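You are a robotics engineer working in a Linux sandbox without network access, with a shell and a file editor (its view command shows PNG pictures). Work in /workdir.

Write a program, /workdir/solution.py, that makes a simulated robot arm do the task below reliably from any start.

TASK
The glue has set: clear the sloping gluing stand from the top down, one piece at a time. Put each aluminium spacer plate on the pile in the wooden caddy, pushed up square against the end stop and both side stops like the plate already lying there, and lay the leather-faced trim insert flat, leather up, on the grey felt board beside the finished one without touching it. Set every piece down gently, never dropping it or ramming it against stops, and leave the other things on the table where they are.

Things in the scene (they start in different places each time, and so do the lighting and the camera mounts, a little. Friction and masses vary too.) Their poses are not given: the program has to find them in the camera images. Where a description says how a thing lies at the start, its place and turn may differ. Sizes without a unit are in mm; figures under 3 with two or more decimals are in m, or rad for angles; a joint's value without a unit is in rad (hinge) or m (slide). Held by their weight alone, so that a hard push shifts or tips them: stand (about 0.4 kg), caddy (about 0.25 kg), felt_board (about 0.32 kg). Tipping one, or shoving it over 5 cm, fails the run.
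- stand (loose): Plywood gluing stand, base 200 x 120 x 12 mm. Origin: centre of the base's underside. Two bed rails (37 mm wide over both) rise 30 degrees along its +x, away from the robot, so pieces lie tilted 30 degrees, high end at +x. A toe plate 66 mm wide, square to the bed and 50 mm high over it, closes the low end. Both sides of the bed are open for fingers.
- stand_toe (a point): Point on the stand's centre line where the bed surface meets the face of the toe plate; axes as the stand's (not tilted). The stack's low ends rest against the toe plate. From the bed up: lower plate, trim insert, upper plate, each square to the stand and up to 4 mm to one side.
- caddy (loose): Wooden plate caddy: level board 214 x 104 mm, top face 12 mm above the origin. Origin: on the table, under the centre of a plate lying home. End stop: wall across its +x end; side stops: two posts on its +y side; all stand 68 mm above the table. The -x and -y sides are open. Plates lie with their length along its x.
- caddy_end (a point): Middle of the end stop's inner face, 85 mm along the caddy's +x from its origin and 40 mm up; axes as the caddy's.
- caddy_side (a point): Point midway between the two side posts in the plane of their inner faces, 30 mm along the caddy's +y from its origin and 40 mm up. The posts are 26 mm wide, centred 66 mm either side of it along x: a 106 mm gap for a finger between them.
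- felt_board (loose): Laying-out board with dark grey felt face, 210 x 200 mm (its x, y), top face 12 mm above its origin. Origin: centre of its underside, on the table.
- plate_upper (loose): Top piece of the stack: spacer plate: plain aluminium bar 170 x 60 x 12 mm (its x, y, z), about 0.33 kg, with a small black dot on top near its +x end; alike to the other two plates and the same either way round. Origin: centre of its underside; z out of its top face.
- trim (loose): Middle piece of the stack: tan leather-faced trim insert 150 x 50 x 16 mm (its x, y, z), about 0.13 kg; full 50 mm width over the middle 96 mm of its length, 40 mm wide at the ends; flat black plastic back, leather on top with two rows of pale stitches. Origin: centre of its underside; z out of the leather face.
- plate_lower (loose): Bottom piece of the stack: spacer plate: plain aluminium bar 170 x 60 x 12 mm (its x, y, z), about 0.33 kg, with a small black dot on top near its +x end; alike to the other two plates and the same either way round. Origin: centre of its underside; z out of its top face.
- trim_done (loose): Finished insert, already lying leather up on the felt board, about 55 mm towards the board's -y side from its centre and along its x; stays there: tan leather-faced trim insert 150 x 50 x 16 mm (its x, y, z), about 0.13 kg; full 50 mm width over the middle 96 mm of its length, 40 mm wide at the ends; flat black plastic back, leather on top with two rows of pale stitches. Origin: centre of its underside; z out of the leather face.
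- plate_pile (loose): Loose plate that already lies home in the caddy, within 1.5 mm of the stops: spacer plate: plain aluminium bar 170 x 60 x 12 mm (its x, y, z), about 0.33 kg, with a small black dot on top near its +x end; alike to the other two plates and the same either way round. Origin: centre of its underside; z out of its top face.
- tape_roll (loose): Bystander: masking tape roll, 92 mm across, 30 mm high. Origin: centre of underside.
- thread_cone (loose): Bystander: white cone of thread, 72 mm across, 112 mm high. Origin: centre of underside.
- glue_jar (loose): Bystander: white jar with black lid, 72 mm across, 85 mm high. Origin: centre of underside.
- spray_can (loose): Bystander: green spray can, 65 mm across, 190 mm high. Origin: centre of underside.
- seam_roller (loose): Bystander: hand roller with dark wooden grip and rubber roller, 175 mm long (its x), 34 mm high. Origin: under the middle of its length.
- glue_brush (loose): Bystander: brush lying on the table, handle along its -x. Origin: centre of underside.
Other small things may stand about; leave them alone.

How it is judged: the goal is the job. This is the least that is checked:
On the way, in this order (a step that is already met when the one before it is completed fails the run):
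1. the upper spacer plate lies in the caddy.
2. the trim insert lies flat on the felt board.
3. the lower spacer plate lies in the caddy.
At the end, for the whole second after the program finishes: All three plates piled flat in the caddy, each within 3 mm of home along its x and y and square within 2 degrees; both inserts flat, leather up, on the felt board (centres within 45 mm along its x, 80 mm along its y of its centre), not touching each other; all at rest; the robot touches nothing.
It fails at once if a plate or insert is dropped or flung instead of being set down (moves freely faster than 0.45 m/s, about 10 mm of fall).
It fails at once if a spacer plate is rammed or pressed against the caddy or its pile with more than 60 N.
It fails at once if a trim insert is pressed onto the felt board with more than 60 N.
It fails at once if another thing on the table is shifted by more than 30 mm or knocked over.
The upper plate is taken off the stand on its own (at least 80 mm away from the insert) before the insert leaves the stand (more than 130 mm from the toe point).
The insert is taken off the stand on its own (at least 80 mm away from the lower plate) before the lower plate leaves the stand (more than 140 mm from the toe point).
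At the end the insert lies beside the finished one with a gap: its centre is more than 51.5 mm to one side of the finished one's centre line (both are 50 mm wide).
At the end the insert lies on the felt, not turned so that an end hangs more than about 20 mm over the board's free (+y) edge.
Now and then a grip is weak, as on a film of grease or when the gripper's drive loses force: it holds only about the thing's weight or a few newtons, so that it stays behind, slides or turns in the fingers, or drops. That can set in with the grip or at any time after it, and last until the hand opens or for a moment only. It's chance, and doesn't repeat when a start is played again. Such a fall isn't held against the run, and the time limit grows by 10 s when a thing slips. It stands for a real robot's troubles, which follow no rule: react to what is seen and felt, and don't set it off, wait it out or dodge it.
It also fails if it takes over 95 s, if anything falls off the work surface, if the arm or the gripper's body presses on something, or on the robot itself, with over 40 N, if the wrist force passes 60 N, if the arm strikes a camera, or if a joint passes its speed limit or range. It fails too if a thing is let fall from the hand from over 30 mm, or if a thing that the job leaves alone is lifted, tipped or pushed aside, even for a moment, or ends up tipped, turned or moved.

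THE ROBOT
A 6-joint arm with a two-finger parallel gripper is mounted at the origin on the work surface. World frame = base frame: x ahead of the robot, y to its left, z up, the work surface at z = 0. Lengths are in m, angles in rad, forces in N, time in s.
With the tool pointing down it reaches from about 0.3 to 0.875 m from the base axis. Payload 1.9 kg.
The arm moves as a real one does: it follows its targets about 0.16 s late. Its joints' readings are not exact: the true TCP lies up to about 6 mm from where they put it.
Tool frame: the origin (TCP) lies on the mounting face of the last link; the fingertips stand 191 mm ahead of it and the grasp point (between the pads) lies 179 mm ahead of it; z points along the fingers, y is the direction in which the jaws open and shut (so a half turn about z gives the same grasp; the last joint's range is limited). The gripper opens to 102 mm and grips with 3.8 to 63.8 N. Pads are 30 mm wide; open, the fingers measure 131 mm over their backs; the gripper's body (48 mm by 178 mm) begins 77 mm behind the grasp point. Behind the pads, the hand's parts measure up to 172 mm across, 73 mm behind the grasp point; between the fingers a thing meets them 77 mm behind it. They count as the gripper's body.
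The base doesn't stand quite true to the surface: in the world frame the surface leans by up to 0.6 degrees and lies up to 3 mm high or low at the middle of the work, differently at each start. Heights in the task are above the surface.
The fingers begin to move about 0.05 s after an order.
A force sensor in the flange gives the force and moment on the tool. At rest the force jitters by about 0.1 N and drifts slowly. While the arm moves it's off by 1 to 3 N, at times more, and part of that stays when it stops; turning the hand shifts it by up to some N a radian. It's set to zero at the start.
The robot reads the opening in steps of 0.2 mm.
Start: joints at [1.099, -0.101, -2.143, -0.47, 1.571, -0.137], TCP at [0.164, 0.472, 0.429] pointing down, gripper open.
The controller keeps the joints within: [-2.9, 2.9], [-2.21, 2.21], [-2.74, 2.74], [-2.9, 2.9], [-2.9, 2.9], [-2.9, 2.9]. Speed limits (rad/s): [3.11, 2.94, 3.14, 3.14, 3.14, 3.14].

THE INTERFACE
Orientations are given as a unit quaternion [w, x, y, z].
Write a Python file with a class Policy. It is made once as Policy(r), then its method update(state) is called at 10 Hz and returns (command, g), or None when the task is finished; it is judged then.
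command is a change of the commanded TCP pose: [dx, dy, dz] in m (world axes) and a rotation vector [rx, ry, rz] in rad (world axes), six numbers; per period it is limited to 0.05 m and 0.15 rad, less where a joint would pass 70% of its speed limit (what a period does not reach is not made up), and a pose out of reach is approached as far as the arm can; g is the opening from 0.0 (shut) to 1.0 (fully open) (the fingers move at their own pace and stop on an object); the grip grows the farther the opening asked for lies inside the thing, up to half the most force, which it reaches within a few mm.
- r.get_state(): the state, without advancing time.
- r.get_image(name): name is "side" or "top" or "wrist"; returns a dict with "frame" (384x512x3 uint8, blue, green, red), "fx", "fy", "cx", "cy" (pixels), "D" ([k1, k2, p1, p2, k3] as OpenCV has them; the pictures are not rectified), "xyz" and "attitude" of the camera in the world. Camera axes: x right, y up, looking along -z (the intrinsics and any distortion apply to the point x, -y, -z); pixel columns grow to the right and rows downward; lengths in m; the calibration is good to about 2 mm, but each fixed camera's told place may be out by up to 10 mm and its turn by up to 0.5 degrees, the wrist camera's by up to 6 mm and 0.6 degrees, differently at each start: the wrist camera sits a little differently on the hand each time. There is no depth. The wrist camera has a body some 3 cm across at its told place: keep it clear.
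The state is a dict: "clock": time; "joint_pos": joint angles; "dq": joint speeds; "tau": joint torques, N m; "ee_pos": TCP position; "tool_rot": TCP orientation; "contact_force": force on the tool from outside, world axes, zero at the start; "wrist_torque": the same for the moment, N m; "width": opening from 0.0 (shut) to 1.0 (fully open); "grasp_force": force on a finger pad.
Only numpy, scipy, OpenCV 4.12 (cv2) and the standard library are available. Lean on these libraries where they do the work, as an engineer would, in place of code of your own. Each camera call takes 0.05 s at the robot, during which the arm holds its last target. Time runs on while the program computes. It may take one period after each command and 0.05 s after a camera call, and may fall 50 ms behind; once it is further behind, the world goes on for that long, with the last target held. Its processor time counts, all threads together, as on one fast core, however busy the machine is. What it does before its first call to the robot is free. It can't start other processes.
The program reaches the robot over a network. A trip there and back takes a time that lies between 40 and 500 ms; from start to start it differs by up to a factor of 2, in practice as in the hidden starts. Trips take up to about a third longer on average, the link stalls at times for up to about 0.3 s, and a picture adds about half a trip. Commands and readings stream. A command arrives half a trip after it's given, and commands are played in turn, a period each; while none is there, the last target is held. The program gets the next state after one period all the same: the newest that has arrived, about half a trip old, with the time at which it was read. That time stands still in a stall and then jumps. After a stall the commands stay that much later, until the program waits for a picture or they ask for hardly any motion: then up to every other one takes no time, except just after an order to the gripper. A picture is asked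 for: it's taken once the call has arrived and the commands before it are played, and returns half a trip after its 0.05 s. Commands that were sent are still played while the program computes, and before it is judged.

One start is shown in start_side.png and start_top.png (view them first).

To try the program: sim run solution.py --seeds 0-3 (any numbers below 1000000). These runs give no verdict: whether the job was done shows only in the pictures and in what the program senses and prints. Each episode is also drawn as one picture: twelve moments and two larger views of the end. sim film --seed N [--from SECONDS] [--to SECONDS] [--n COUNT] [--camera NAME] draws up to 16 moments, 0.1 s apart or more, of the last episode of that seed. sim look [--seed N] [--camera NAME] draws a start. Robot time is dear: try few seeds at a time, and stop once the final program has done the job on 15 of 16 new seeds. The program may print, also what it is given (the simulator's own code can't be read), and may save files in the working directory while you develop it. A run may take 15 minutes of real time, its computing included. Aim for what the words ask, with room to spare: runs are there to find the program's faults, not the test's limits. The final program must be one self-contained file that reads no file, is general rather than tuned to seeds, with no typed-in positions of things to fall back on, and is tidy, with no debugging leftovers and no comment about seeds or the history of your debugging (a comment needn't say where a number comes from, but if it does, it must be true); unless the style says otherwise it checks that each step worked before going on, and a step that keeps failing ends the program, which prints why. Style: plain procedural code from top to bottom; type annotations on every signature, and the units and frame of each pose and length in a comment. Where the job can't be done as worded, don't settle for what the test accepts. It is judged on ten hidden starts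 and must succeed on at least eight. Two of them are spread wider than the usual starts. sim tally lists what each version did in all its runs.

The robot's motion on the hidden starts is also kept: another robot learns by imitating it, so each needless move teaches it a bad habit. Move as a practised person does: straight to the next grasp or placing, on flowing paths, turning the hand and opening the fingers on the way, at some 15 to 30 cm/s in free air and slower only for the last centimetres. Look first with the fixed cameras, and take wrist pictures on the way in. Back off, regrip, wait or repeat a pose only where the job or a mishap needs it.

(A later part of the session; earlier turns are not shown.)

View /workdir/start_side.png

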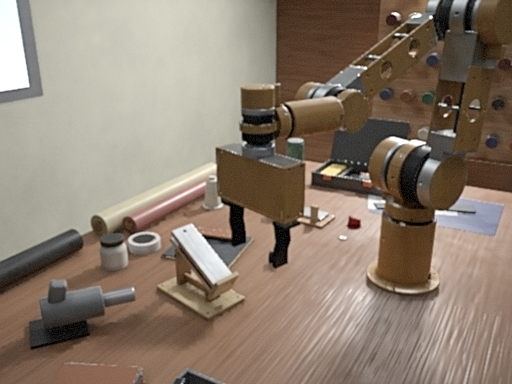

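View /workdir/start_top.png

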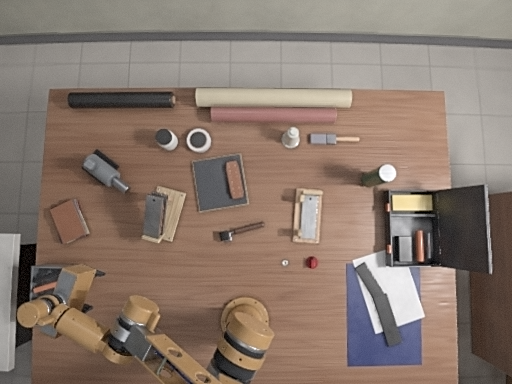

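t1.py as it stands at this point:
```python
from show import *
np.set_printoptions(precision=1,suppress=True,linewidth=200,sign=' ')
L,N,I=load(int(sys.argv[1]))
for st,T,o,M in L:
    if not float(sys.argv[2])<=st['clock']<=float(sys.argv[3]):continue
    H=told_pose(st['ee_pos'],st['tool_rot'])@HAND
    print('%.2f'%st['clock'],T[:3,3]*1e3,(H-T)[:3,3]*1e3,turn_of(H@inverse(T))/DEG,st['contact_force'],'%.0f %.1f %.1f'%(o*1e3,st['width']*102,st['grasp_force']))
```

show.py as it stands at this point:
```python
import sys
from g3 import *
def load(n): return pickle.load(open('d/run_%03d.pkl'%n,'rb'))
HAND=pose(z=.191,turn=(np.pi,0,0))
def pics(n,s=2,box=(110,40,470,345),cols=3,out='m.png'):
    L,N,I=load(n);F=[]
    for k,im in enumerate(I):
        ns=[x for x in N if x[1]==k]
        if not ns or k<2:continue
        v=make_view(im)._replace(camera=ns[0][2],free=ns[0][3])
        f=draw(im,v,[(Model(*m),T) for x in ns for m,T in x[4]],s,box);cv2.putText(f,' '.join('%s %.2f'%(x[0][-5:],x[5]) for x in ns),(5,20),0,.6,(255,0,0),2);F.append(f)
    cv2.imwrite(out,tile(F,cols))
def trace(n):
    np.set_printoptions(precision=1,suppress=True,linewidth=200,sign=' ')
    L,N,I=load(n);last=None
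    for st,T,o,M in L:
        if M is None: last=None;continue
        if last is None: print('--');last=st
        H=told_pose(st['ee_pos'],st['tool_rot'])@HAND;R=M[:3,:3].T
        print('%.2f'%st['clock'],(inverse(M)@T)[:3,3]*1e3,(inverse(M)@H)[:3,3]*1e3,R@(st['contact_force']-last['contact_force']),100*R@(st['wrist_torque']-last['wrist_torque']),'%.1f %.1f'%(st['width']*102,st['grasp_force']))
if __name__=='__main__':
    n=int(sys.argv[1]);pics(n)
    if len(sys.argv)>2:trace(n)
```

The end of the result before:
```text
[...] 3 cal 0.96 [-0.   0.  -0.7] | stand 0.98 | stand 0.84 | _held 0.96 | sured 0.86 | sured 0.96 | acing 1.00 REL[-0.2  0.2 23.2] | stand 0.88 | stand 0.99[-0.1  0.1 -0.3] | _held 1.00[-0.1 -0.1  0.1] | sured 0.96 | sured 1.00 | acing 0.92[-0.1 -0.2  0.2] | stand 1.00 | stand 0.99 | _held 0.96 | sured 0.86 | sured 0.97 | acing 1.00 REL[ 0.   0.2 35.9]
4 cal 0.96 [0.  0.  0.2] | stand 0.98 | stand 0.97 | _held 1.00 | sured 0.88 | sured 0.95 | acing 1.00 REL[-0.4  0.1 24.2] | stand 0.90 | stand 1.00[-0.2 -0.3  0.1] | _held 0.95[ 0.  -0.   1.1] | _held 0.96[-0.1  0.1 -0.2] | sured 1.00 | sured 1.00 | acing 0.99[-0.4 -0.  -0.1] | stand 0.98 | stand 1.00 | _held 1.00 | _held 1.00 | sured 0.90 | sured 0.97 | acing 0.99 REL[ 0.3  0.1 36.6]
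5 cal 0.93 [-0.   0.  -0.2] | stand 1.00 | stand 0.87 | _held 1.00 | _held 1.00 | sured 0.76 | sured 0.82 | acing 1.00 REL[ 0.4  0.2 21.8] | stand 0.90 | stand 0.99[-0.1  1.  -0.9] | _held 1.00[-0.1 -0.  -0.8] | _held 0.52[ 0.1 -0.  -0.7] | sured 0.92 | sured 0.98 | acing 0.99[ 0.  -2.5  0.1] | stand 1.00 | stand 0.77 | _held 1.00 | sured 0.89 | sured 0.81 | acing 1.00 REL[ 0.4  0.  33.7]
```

```bash
cd /workdir; cat solution.py hooks.py > dev.py; sim run dev.py --seeds 14,99,12,8 | grep -v drawn
```

```text
seed 14: stopped at 8.68 s: the force at the wrist passed 60 N (8.68 s, 0.37 s of it while the program computed)
  peaks (forces smoothed over 0.04 s; joint_speed as a share of its limit): {'wrist_N': 61.09, 'joint_speed': 0.28}
  printed:
    d/run_007.pkl
    7.7 held [-1.5 -0.1 -2.2] [ 0.   0.5 -0. ]
seed 99: ran (37.37 s, 0.6 s of it while the program computed)
  peaks (forces smoothed over 0.04 s; joint_speed as a share of its limit): {'wrist_N': 6.0, 'joint_speed': 0.45}
  printed:
    d/run_006.pkl
    2.7 grip [0.  0.  4.8] [ 0. -8.  0.] 0.088
    7.8 held [-1.2 -0.1 -2.5] [0.  0.2 0.2]
    9.6 feel True cmd [-0.1  0.2] meas [-0.4 -0.6] F [-1.  -1.3  0.6] 0.8s
    10.2 feel True cmd [-0.] meas [-1.9] F [0.3 0.4 4. ] 0.6s
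    11.7 LIES upper plate [-0.4  0.2 -1.4] [ 0. -0.  0.] True
    18.9 held [-0.5  0.  -0.7] [-0.  -0.   0.1]
    21.3 feel True cmd [2.1] meas [0.1] F [-0.9 -0.4  3.3] 1.3s
    22.7 LIES trim insert [-1.4  0.5 -1.2] [ 0.  -0.2  0.1] True
    24.7 grip [-10.  -0.   3.] [-0.  0.  0.] 0.088
    30.0 held [-1.  -0.  -2.4] [0.  0.3 0.1]
    32.0 feel True cmd [0.9 1.6] meas [0.9 0.6] F [-1.5 -1.5 -0. ] 1.0s
    34.3 feel True cmd [5.9] meas [4.2] F [0.5 0.5 5.5] 2.3s
    36.0 LIES lower plate [-0.4 -0.1 -1.7] [ 0.1 -0.2  0.2] True
    done: the stand is clear
    shares amera:0.93 stand:0.98 stand:0.96 _held:0.96 sured:0.89 sured:0.87 acing:1.00 stand:0.94 stand:1.00 _held:0.95 sured:1.00 sured:1.00 acing:0.96 stand:1.00 stand:0.97 _held:1.00 sured:0.96 sured:0.92 acing:1.00
seed 12: ran (40.07 s, 0.54 s of it while the program computed)
  peaks (forces smoothed over 0.04 s; joint_speed as a share of its limit): {'wrist_N': 7.51, 'joint_speed': 0.23}
  printed:
    d/run_009.pkl
    10.0 held [-0.5  0.   0.1] [0.  0.3 0. ]
    12.4 feel True cmd [1.3 2.7] meas [1.4 1.6] F [-0.2 -1.5 -0.3] 1.3s
    14.1 feel True cmd [3.5] meas [2.1] F [-0.1 -0.9  4.3] 1.6s
    15.5 LIES upper plate [ 0.2  0.3 -1. ] [0.  0.2 0.1] True
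    22.9 held [-0.5 -0.  -0.6] [-0.   0.2 -0. ]
    25.0 feel True cmd [1.4] meas [0.1] F [-0.2  0.2  2.4] 1.0s
    26.3 LIES trim insert [-1.   0.6 -0.7] [ 0.  -0.  -0.1] True
    34.3 held [-1.1 -0.2 -1.8] [0.  0.3 0.1]
    36.6 feel True cmd [1.6 2. ] meas [1.5 1.3] F [-0.5 -1.4  0.4] 1.2s
    37.3 feel True cmd [0.3] meas [-0.8] F [ 0.  -0.8  3.5] 0.7s
    38.6 LIES lower plate [ 0.3  0.  -0.1] [-0.   0.3  0.1] True
    done: the stand is clear
    shares amera:0.94 stand:0.89 stand:1.00 _held:1.00 sured:0.89 sured:1.00 acing:1.00 stand:0.90 stand:1.00 _held:0.98 sured:1.00 sured:1.00 acing:1.00 stand:0.92 stand:1.00 _held:1.00 sured:0.95 sured:0.99 acing:0.98
seed 8: ran (38.53 s, 3.29 s of it while the program computed)
  peaks (forces smoothed over 0.04 s; joint_speed as a share of its limit): {'wrist_N': 4.72, 'joint_speed': 0.27}
  printed:
    d/run_008.pkl
    upper plate: it slipped out of the fingers
    13.3 LIES upper plate [-10.   -4.5  52.7] [-16.4  -0.9  -0.2] False
    upper plate: the fingers got no firm hold
    25.6 LIES upper plate [14.8  5.8 39.9] [-0.8  0.6 -0.2] False
    upper plate: the fingers got no firm hold
    30.0 LIES upper plate [22.4 -0.8 44. ] [-1.5 -2.2  0.3] False
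    upper plate: the fingers got no firm hold
    34.3 LIES upper plate [21.2 -1.1 47.3] [-1.  -3.5  0.5] False
    upper plate: the fingers got no firm hold
    stopped: the upper plate is not in its place after 5 tries
    shares amera:0.94 stand:1.00 stand:0.99 stray:0.54 stray:0.55 stray:0.55 stray:0.55 stray:1.00 stray:1.00 stray:1.00 stray:1.00 stray:0.70 stray:0.57 stray:0.88 stray:0.75 stray:0.50 stray:0.69 stray:0.79 stray:0.69 stray:0.83 stray:0.70 stray:0.83 stray:0.70 stray:0.27 stray:0.23 stray:0.27 stray:0.23 stray:0.33 stray:0.17 stray:0.08 stray:0.08 stray:0.97 stray:0.99 stray:0.86 stray:0.86 stray:0.07 stray:0.07 stray:0.07 stray:0.07 stray:0.62 stray:0.53 stray:0.72 stray:0.73 stray:0.53 stray:0.60 stray:0.48 stray:0.60 stray:1.00 stray:1.00 stray:1.00 stray:1.00 stray:0.64 stray:0.74 stray:0.77 stray:0.75 stray:0.92 stray:0.92 stray:0.92 stray:0.92 stray:0.79 stray:0.81 stray:0.79 stray:0.81 stray:0.18 stray:0.13 stray:0.07 stray:0.12 stray:0.25 stray:0.27 stray:0.27 stray:0.27 stray:0.23 stray:0.25 stray:0.28 stray:0.30 stray:0.30 stray:0.42 stray:0.35 stray:0.38 stray:0.90 stray:0.89 stray:0.89 stray:0.88 stray:0.80 stray:0.84 stray:0.77 stray:0.77 stray:0.70 stray:0.70 stray:0.70 stray:0.70 stray:0.90 stray:0.90 stray:0.90 stray:0.90 stray:0.27 stray:0.27 stray:0.27 stray:0.27 stray:0.20 stray:0.20 stray:0.20 stray:0.20 stray:0.07 stray:0.00 stray:0.07 stray:0.07 stray:0.00 stray:0.00 stray:0.00 stray:0.00 stray:0.00 stray:0.00 stray:0.00 stray:0.07 stray:0.93 stray:0.93 stray:0.93 stray:0.93 stray:0.90 stray:0.90 stray:0.90 stray:0.90 stray:0.92 stray:0.92 stray:0.92 stray:0.92
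4 run
```

```bash
cd /workdir; touch d/safe; sim film --seed 14 --from 6.5 --to 8.7 --n 8 --camera side; sim film --seed 14 --from 7.2 --to 8.7 --n 4 --camera wrist;  sim film --seed 8 --from 5 --to 9 --n 12 --camera wrist; python3 t1.py 8 5 8; python3 -c "
from show import *
L,N,I=load(8);cv2.imwrite('m.png',tile([i['frame'] for i in I[2:]],3))"
```

View /workdir/m.png

```text
picture: /workdir/pics/part_0_14.png
picture: /workdir/pics/part_1_14.png
picture: /workdir/pics/part_2_8.png
5.25 [ 412.2 -339.5  173.8] [-7.1  1.8 12.8] [-0.1 -0.1  0.1] [-2.6  7.9 -3.4] 88 87.9 0.0
5.33 [ 421.1 -339.9  161.5] [-16.   2.  25.] [-0.1 -0.2  0. ] [-2.9  7.9 -3.4] 88 87.9 0.0
5.45 [ 430.3 -340.2  149. ] [-23.8   1.4  35.1] [-0.2 -0.3 -0.1] [-3.2  7.9 -2.8] 88 87.9 0.0
5.55 [ 437.  -340.3  139.4] [-26.3   0.6  38.7] [-0.2 -0.3 -0.2] [-3.7  7.6 -3.1] 88 87.9 0.0
5.63 [ 441.1 -340.3  133.2] [-24.6   0.2  36.9] [-0.2 -0.3 -0.2] [-3.6  7.2 -2.1] 88 87.9 0.0
5.73 [ 443.6 -340.3  128.9] [-19.    0.2  28.7] [-0.  -0.1 -0.1] [-3.9  7.8 -3.8] 88 87.9 0.0
5.84 [ 445.8 -340.3  125.1] [-13.2   0.8  19.1] [ 0.2  0.  -0. ] [-3.1  7.9 -3.8] 88 87.9 0.0
5.95 [ 447.3 -340.3  122.4] [-9.1  1.2 12.4] [ 0.3  0.1  0. ] [-2.5  7.6 -3.3] 88 87.9 0.0
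6.04 [ 448.  -340.2  121.3] [-6.4  1.1  8.9] [ 0.2  0.1  0. ] [-3.8  7.1 -3.8] 88 87.9 0.0
6.14 [ 448.1 -340.2  121.1] [-3.7  0.5  6.2] [ 0.1 -0.   0. ] [-3.2  7.1 -3.4] 88 87.9 0.0
6.23 [ 448.1 -340.2  121.1] [-1.8  0.2  4. ] [ 0.  -0.1  0. ] [-3.2  7.8 -3.4] 48 87.9 0.0
6.34 [ 448.1 -340.2  121.1] [-0.6  0.2  2. ] [ 0.  -0.1 -0. ] [-2.8  8.2 -3.3] 48 87.9 0.0
6.45 [ 448.1 -340.2  121.1] [ 0.   0.1  1.2] [-0.  -0.1 -0. ] [-3.2  7.9 -3.2] 48 83.1 0.0
6.53 [ 448.1 -340.2  121.1] [ 0.2  0.   1.2] [-0.  -0.1 -0. ] [-3.   7.6 -3.5] 48 64.9 0.0
6.65 [ 447.4 -340.3  123.2] [ 0.9 -0.  -0.9] [-0.1 -0.1 -0. ] [-6.2  8.7 -1.3] 48 59.7 31.9
6.73 [ 445.3 -340.3  129.3] [ 3.1  0.  -7. ] [-0.1 -0.1 -0. ] [-3.3  8.3 -2.7] 48 59.7 31.9
6.83 [ 440.8 -340.4  140.6] [  7.7   0.1 -18.4] [-0.  -0.1 -0. ] [-4.1  8.4 -2.2] 48 59.9 17.3
6.95 [ 435.3 -339.8  154.8] [ 12.9  -0.3 -32.1] [ 0.  -0.1 -0. ] [-2.2  6.8 -5. ] 48 59.9 17.1
7.03 [ 433.9 -334.6  166.1] [ 13.4  -5.  -41.2] [ 0.1 -0.7 -0.2] [-1.8  7.4 -5.7] 48 59.9 17.1
7.13 [ 433.9 -334.6  166.1] [ 10.3  -4.9 -32.9] [ 0.1 -0.7 -0.2] [-2.6  7.7 -3.9] 88 51.7 0.0
7.24 [ 433.9 -334.6  166.1] [  5.7  -4.9 -19.6] [ 0.  -0.7 -0.2] [-3.3  6.7 -4.8] 88 48.5 0.0
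7.32 [ 433.9 -334.6  166.1] [ 3.2 -3.8 -9.2] [-0.1 -0.6 -0.2] [-2.   7.3 -5.2] 88 48.1 0.0
7.43 [ 433.9 -334.6  166.1] [ 1.9 -2.5  3. ] [-0.5 -0.6 -0.1] [-3.6  7.6 -2.9] 88 68.9 0.0
7.52 [ 433.9 -334.6  170. ] [ 1.2 -1.4 -0.9] [-0.3 -0.4 -0.1] [-2.6  7.5 -2.9] 88 84.5 0.0
7.62 [ 433.6 -334.7  178.5] [  0.7  -0.1 -12.2] [ 0.  -0.1 -0. ] [-2.8  7.6 -3.5] 88 87.6 0.0
7.74 [ 430.1 -335.3  189.7] [  4.    0.9 -24.1] [ 0.1  0.1  0. ] [-2.9  7.5 -2.8] 88 87.9 0.0
7.84 [ 420.8 -336.9  198. ] [ 12.9   3.1 -32. ] [ 0.2  0.3  0.1] [-3.3  7.8 -3.5] 88 87.9 0.0
7.92 [ 408.2 -338.8  201.3] [ 25.2   5.5 -31.8] [ 0.3  0.6  0.2] [-2.8  6.7 -4.4] 88 87.9 0.0
```

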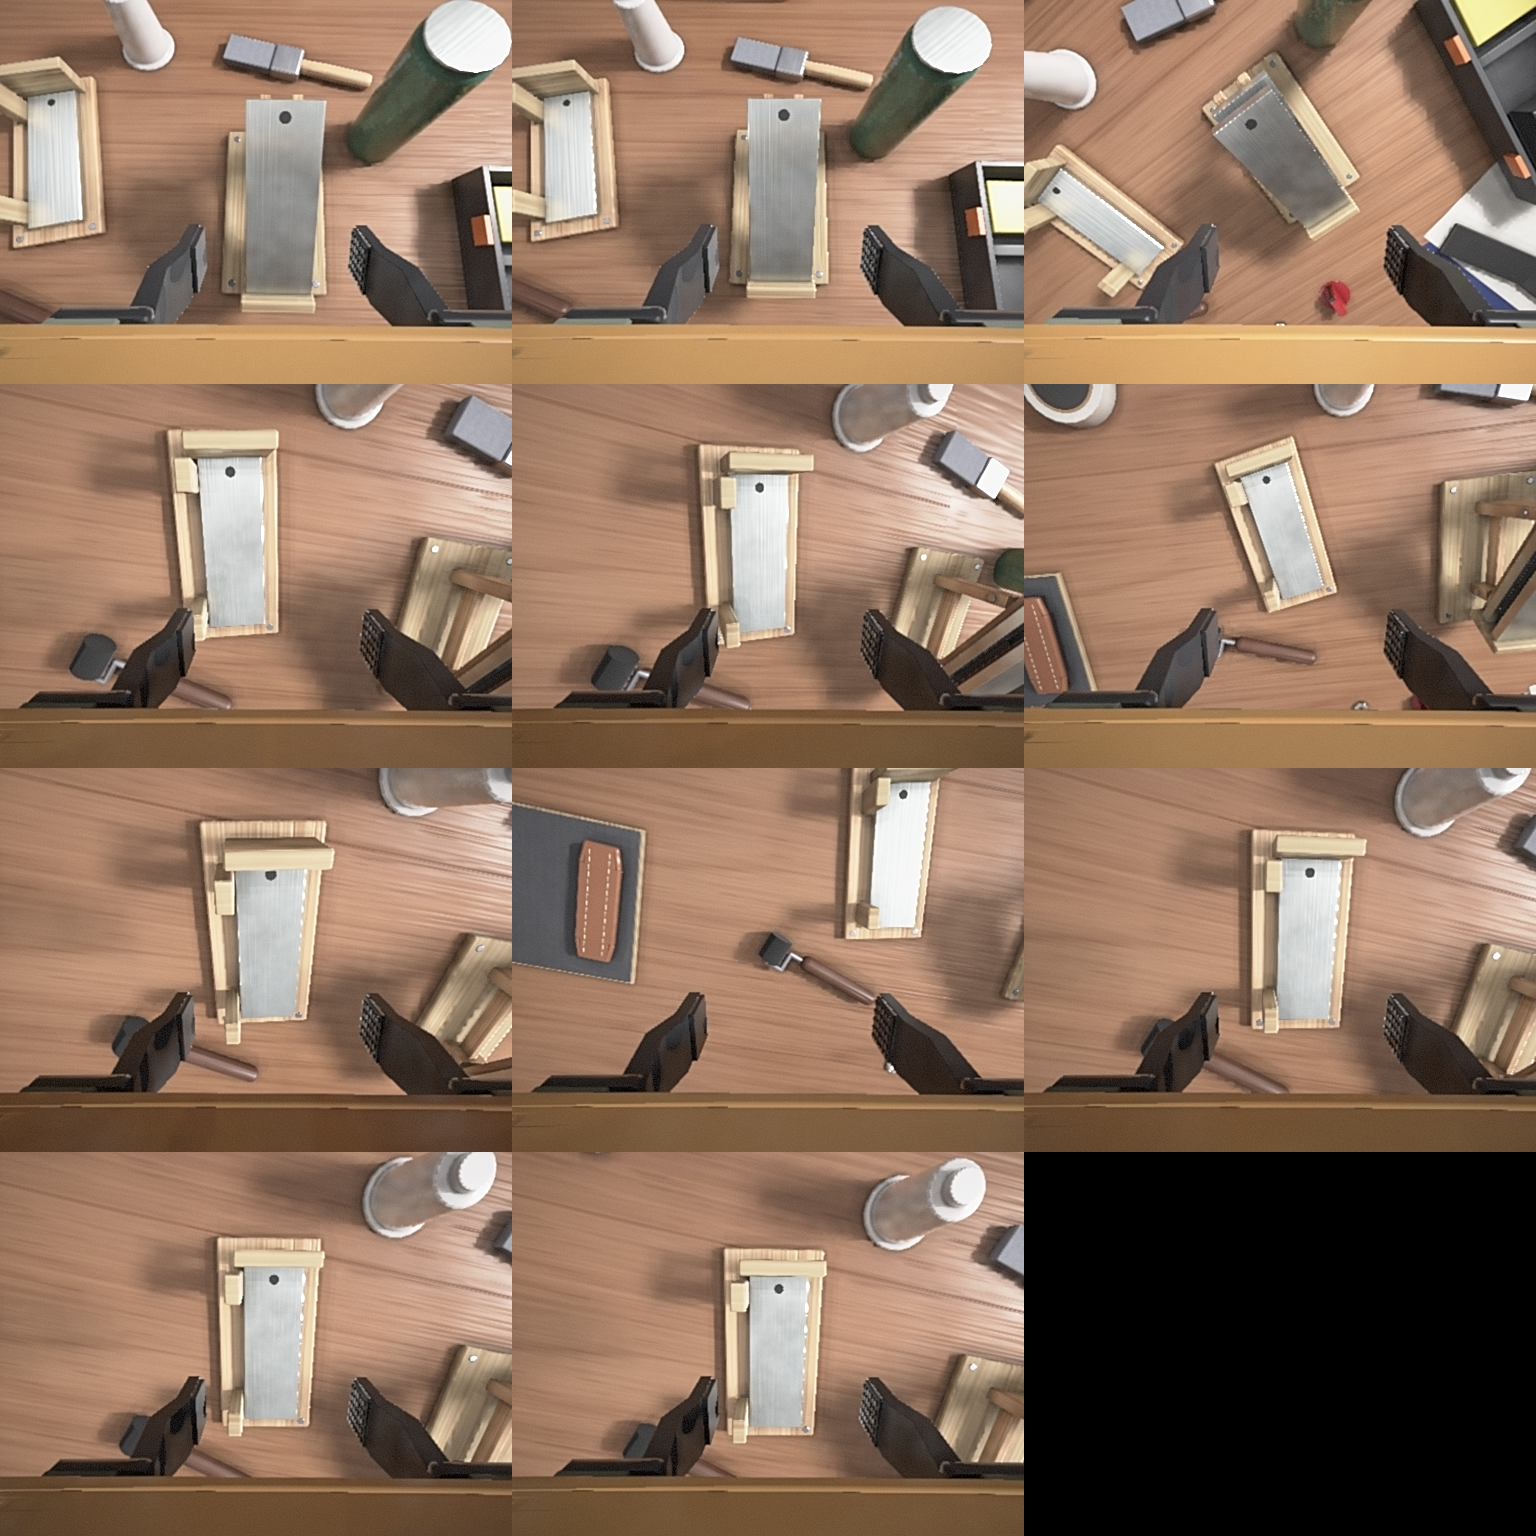

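```bash
cd /workdir; python3 -c "
from show import *
L,N,I=load(8);F=[];SC=pickle.load(open('d/run_008.pkl.sc','rb'))[0];sc=SC[0][0]
np.set_printoptions(precision=1)
for k in (3,4,5,6,12,13):
  ns=[x for x in N if x[1]==k];x=max(ns,key=lambda x:x[5]);v=make_view(I[k])._replace(camera=x[2],free=x[3]);m,T=x[4][0];F.append(draw(I[k],v,[(Model(*m),T)],2,(120,30,400,330)))
  E=inverse(sc['stand']@PIECES[0].on_stand if k<5 else sc['caddy'])@T;print(k,x[5],E[:3,3]*1e3,turn_of(E)/DEG)
cv2.imwrite('m.png',tile(F,3))"
```

View /workdir/m.png

View /workdir/pics/part_1_14.png

View /workdir/pics/part_0_14.png

```text
3 0.5535714285714286 [ 0.5 -4.2 19.6] [-6.5  4.7  5.1]
4 1.0 [  11.6  266.4 -122.4] [ 3.3 33.4 13.8]
5 0.7333333333333333 [-10.   -4.5  76.7] [-16.4  -0.9  -0.2]
6 0.6 [-4.3  4.3 52.4] [-18.7  -1.3   0.3]
12 0.9166666666666666 [21.2 -1.1 71.3] [-1.  -3.4  0.5]
Traceback (most recent call last):
  File "<string>", line 6, in <module>
    ns=[x for x in N if x[1]==k];x=max(ns,key=lambda x:x[5]);v=make_view(I[k])._replace(camera=x[2],free=x[3]);m,T=x[4][0];F.append(draw(I[k],v,[(Model(*m),T)],2,(120,30,400,330)))
                                   ~~~^^^^^^^^^^^^^^^^^^^^^^
ValueError: max() iterable argument is empty
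```

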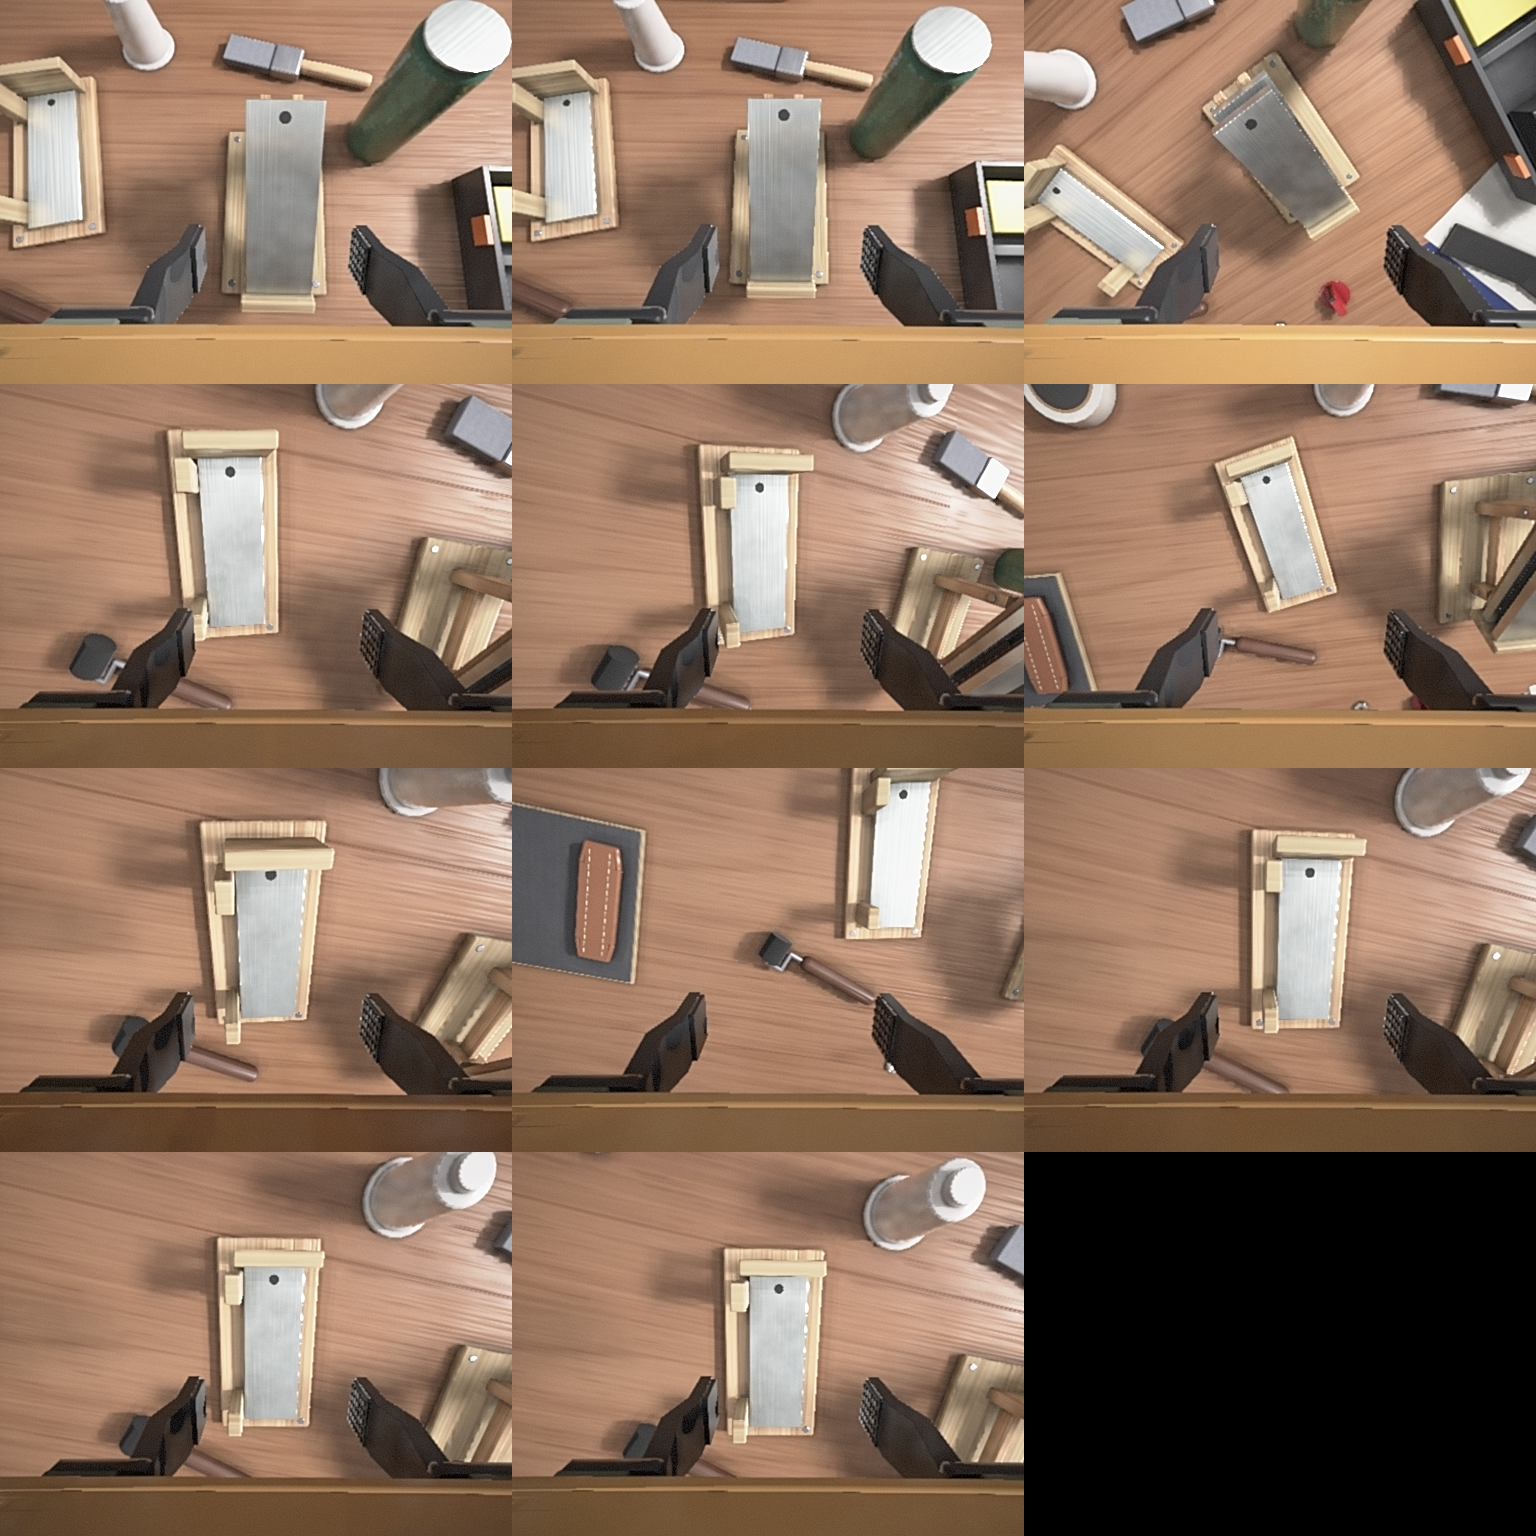

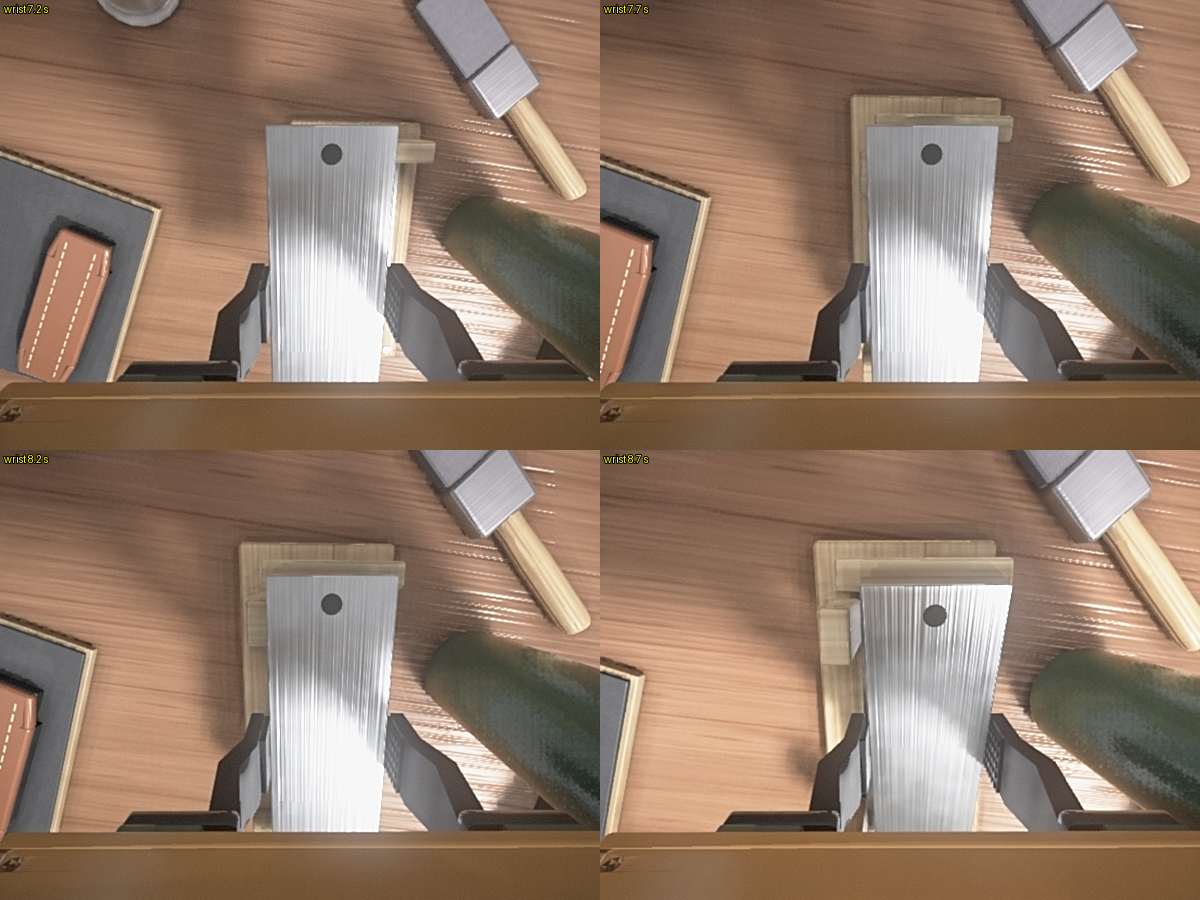

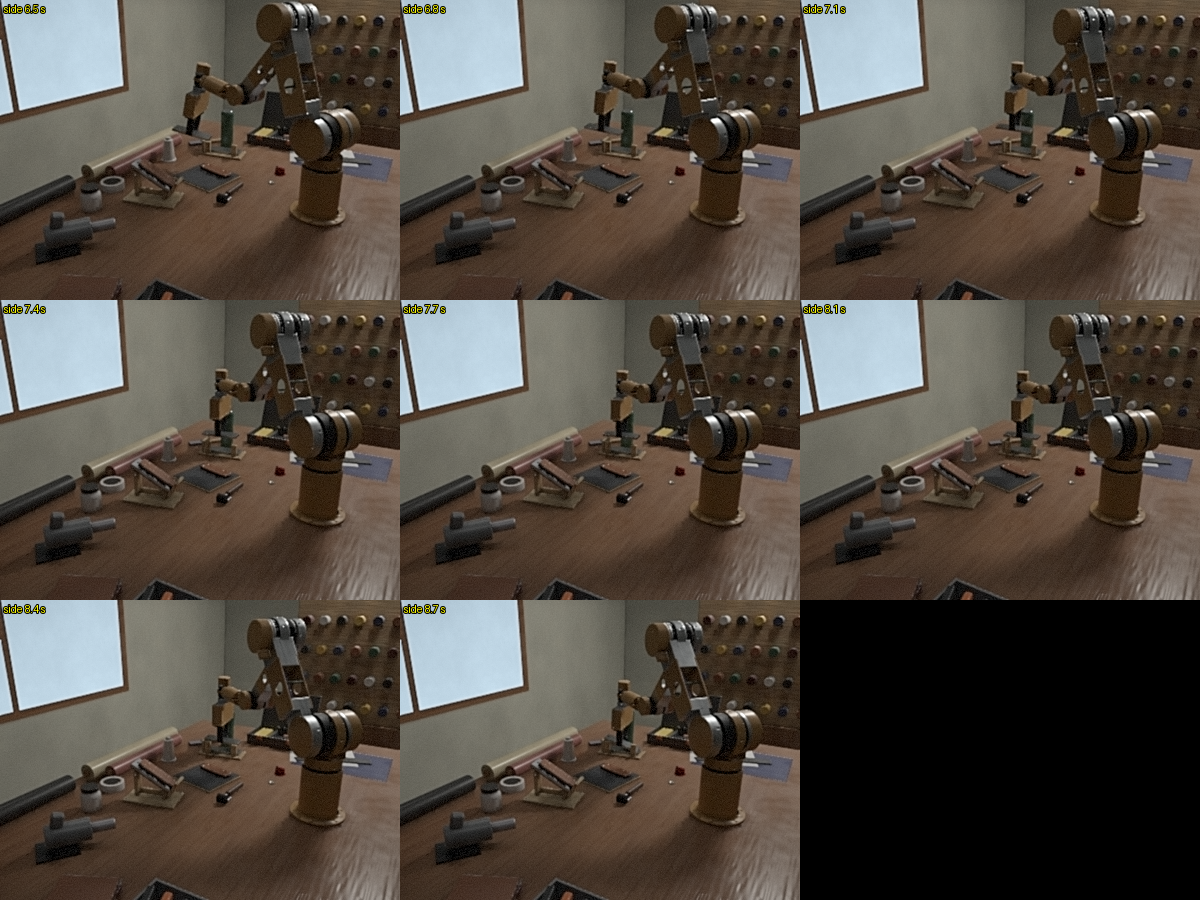

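```bash
cd /workdir; python3 -c "
from show import *
np.set_printoptions(precision=1)
for n in (6,9,2,3,4,5):
  L,N,I=load(n)
  print(n,[( (x[4][0][1][2,3]*1e3).round(1).item(),(turn_of(x[4][0][1])[:2]/DEG)) for x in N if x[0]=='measured'], 'plates',[round(x[4][0][1][2,3]*1e3,1).item() for x in N if x[0]=='check_placing'],'stand',[x[4][0][1][2,3].round(4).item()*1e3 for x in N if x[0]=='look_on_stand'][0])
SC=pickle.load(open('d/run_006.pkl.sc','rb'))[0]
for sc,name,l,k in SC: print(name,(inverse(sc['caddy'])@sc['can'])[:3,3]*1e3)
im=dict(D['top']);im['frame']=cv2.imread('looks/top_14.png');v=make_view(im);s,c,f=find_fixtures(v);can=find_can(v);print((inverse(c)@can)[:3,3]*1e3)
sc=Scene(s,c,f,f@FINISHED_ON_FELT,can);print(choose_grip(sc,PIECES[0],s@PIECES[0].on_stand))
pics(6,2,(150,40,420,335),5)"
```

View /workdir/m.png

```text
6 [(-1.2, array([-0.1,  0.1])), (3.0, array([-0.3,  0.3])), (3.0, array([-0.1, -0.1])), (3.1, array([-0. , -0.1])), (5.3, array([-0.3,  0.3])), (2.5, array([-0.5,  0.3]))] plates [25.6, 13.8, 36.8] stand -2.1
9 [(3.5, array([-0.1, -0.2])), (1.6, array([-0.2, -0.3])), (4.0, array([ 0. , -0.1])), (3.8, array([ 0. , -0.2])), (0.3, array([-0.3, -0.5])), (1.2, array([-0.4, -0.7]))] plates [24.6, 15.1, 37.2] stand 3.9
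2 [(3.3, array([-0.2,  0.3])), (4.7, array([-0.4,  0.6])), (7.0, array([0. , 0.2])), (7.0, array([0. , 0.3])), (5.3, array([-0.4,  0.9])), (5.5, array([-0.4,  1.1]))] plates [27.4, 17.9, 40.0] stand 3.1
3 [(1.1, array([-0.1,  0.1])), (2.0, array([-0.1,  0.3])), (-0.8, array([-0., -0.])), (-0.9, array([-0. , -0.2])), (2.3, array([-0.1,  0.4])), (1.9, array([-0.1,  0.6]))] plates [25.0, 10.3, 37.5] stand -0.5
4 [(-0.3, array([-0.1, -0.1])), (0.4, array([-0.5,  0.2])), (2.2, array([0. , 0.2])), (2.2, array([-0. ,  0.3])), (0.8, array([-0.6,  0. ])), (0.6, array([-0.8,  0.2]))] plates [23.9, 13.8, 36.7] stand 0.6
5 [(0.7, array([-0. ,  0.1])), (0.7, array([-0. ,  0.1])), (2.4, array([-0. , -0.2])), (2.0, array([-0.1, -0.4])), (1.1, array([-0. ,  0.2])), (1.2, array([0. , 0.2]))] plates [22.8, 13.3, 35.2] stand 0.1
upper plate [  44. -113.    0.]
trim insert [  41.2 -119.3   -5.5]
lower plate [  41.2 -119.3   -5.5]
[  16.6 -107.5    0. ]
(array([[ 1.,  0., -0.,  0.],
       [-0.,  1., -0.,  0.],
       [-0.,  0.,  1.,  0.],
       [ 0.,  0.,  0.,  1.]]), 0.088)
```

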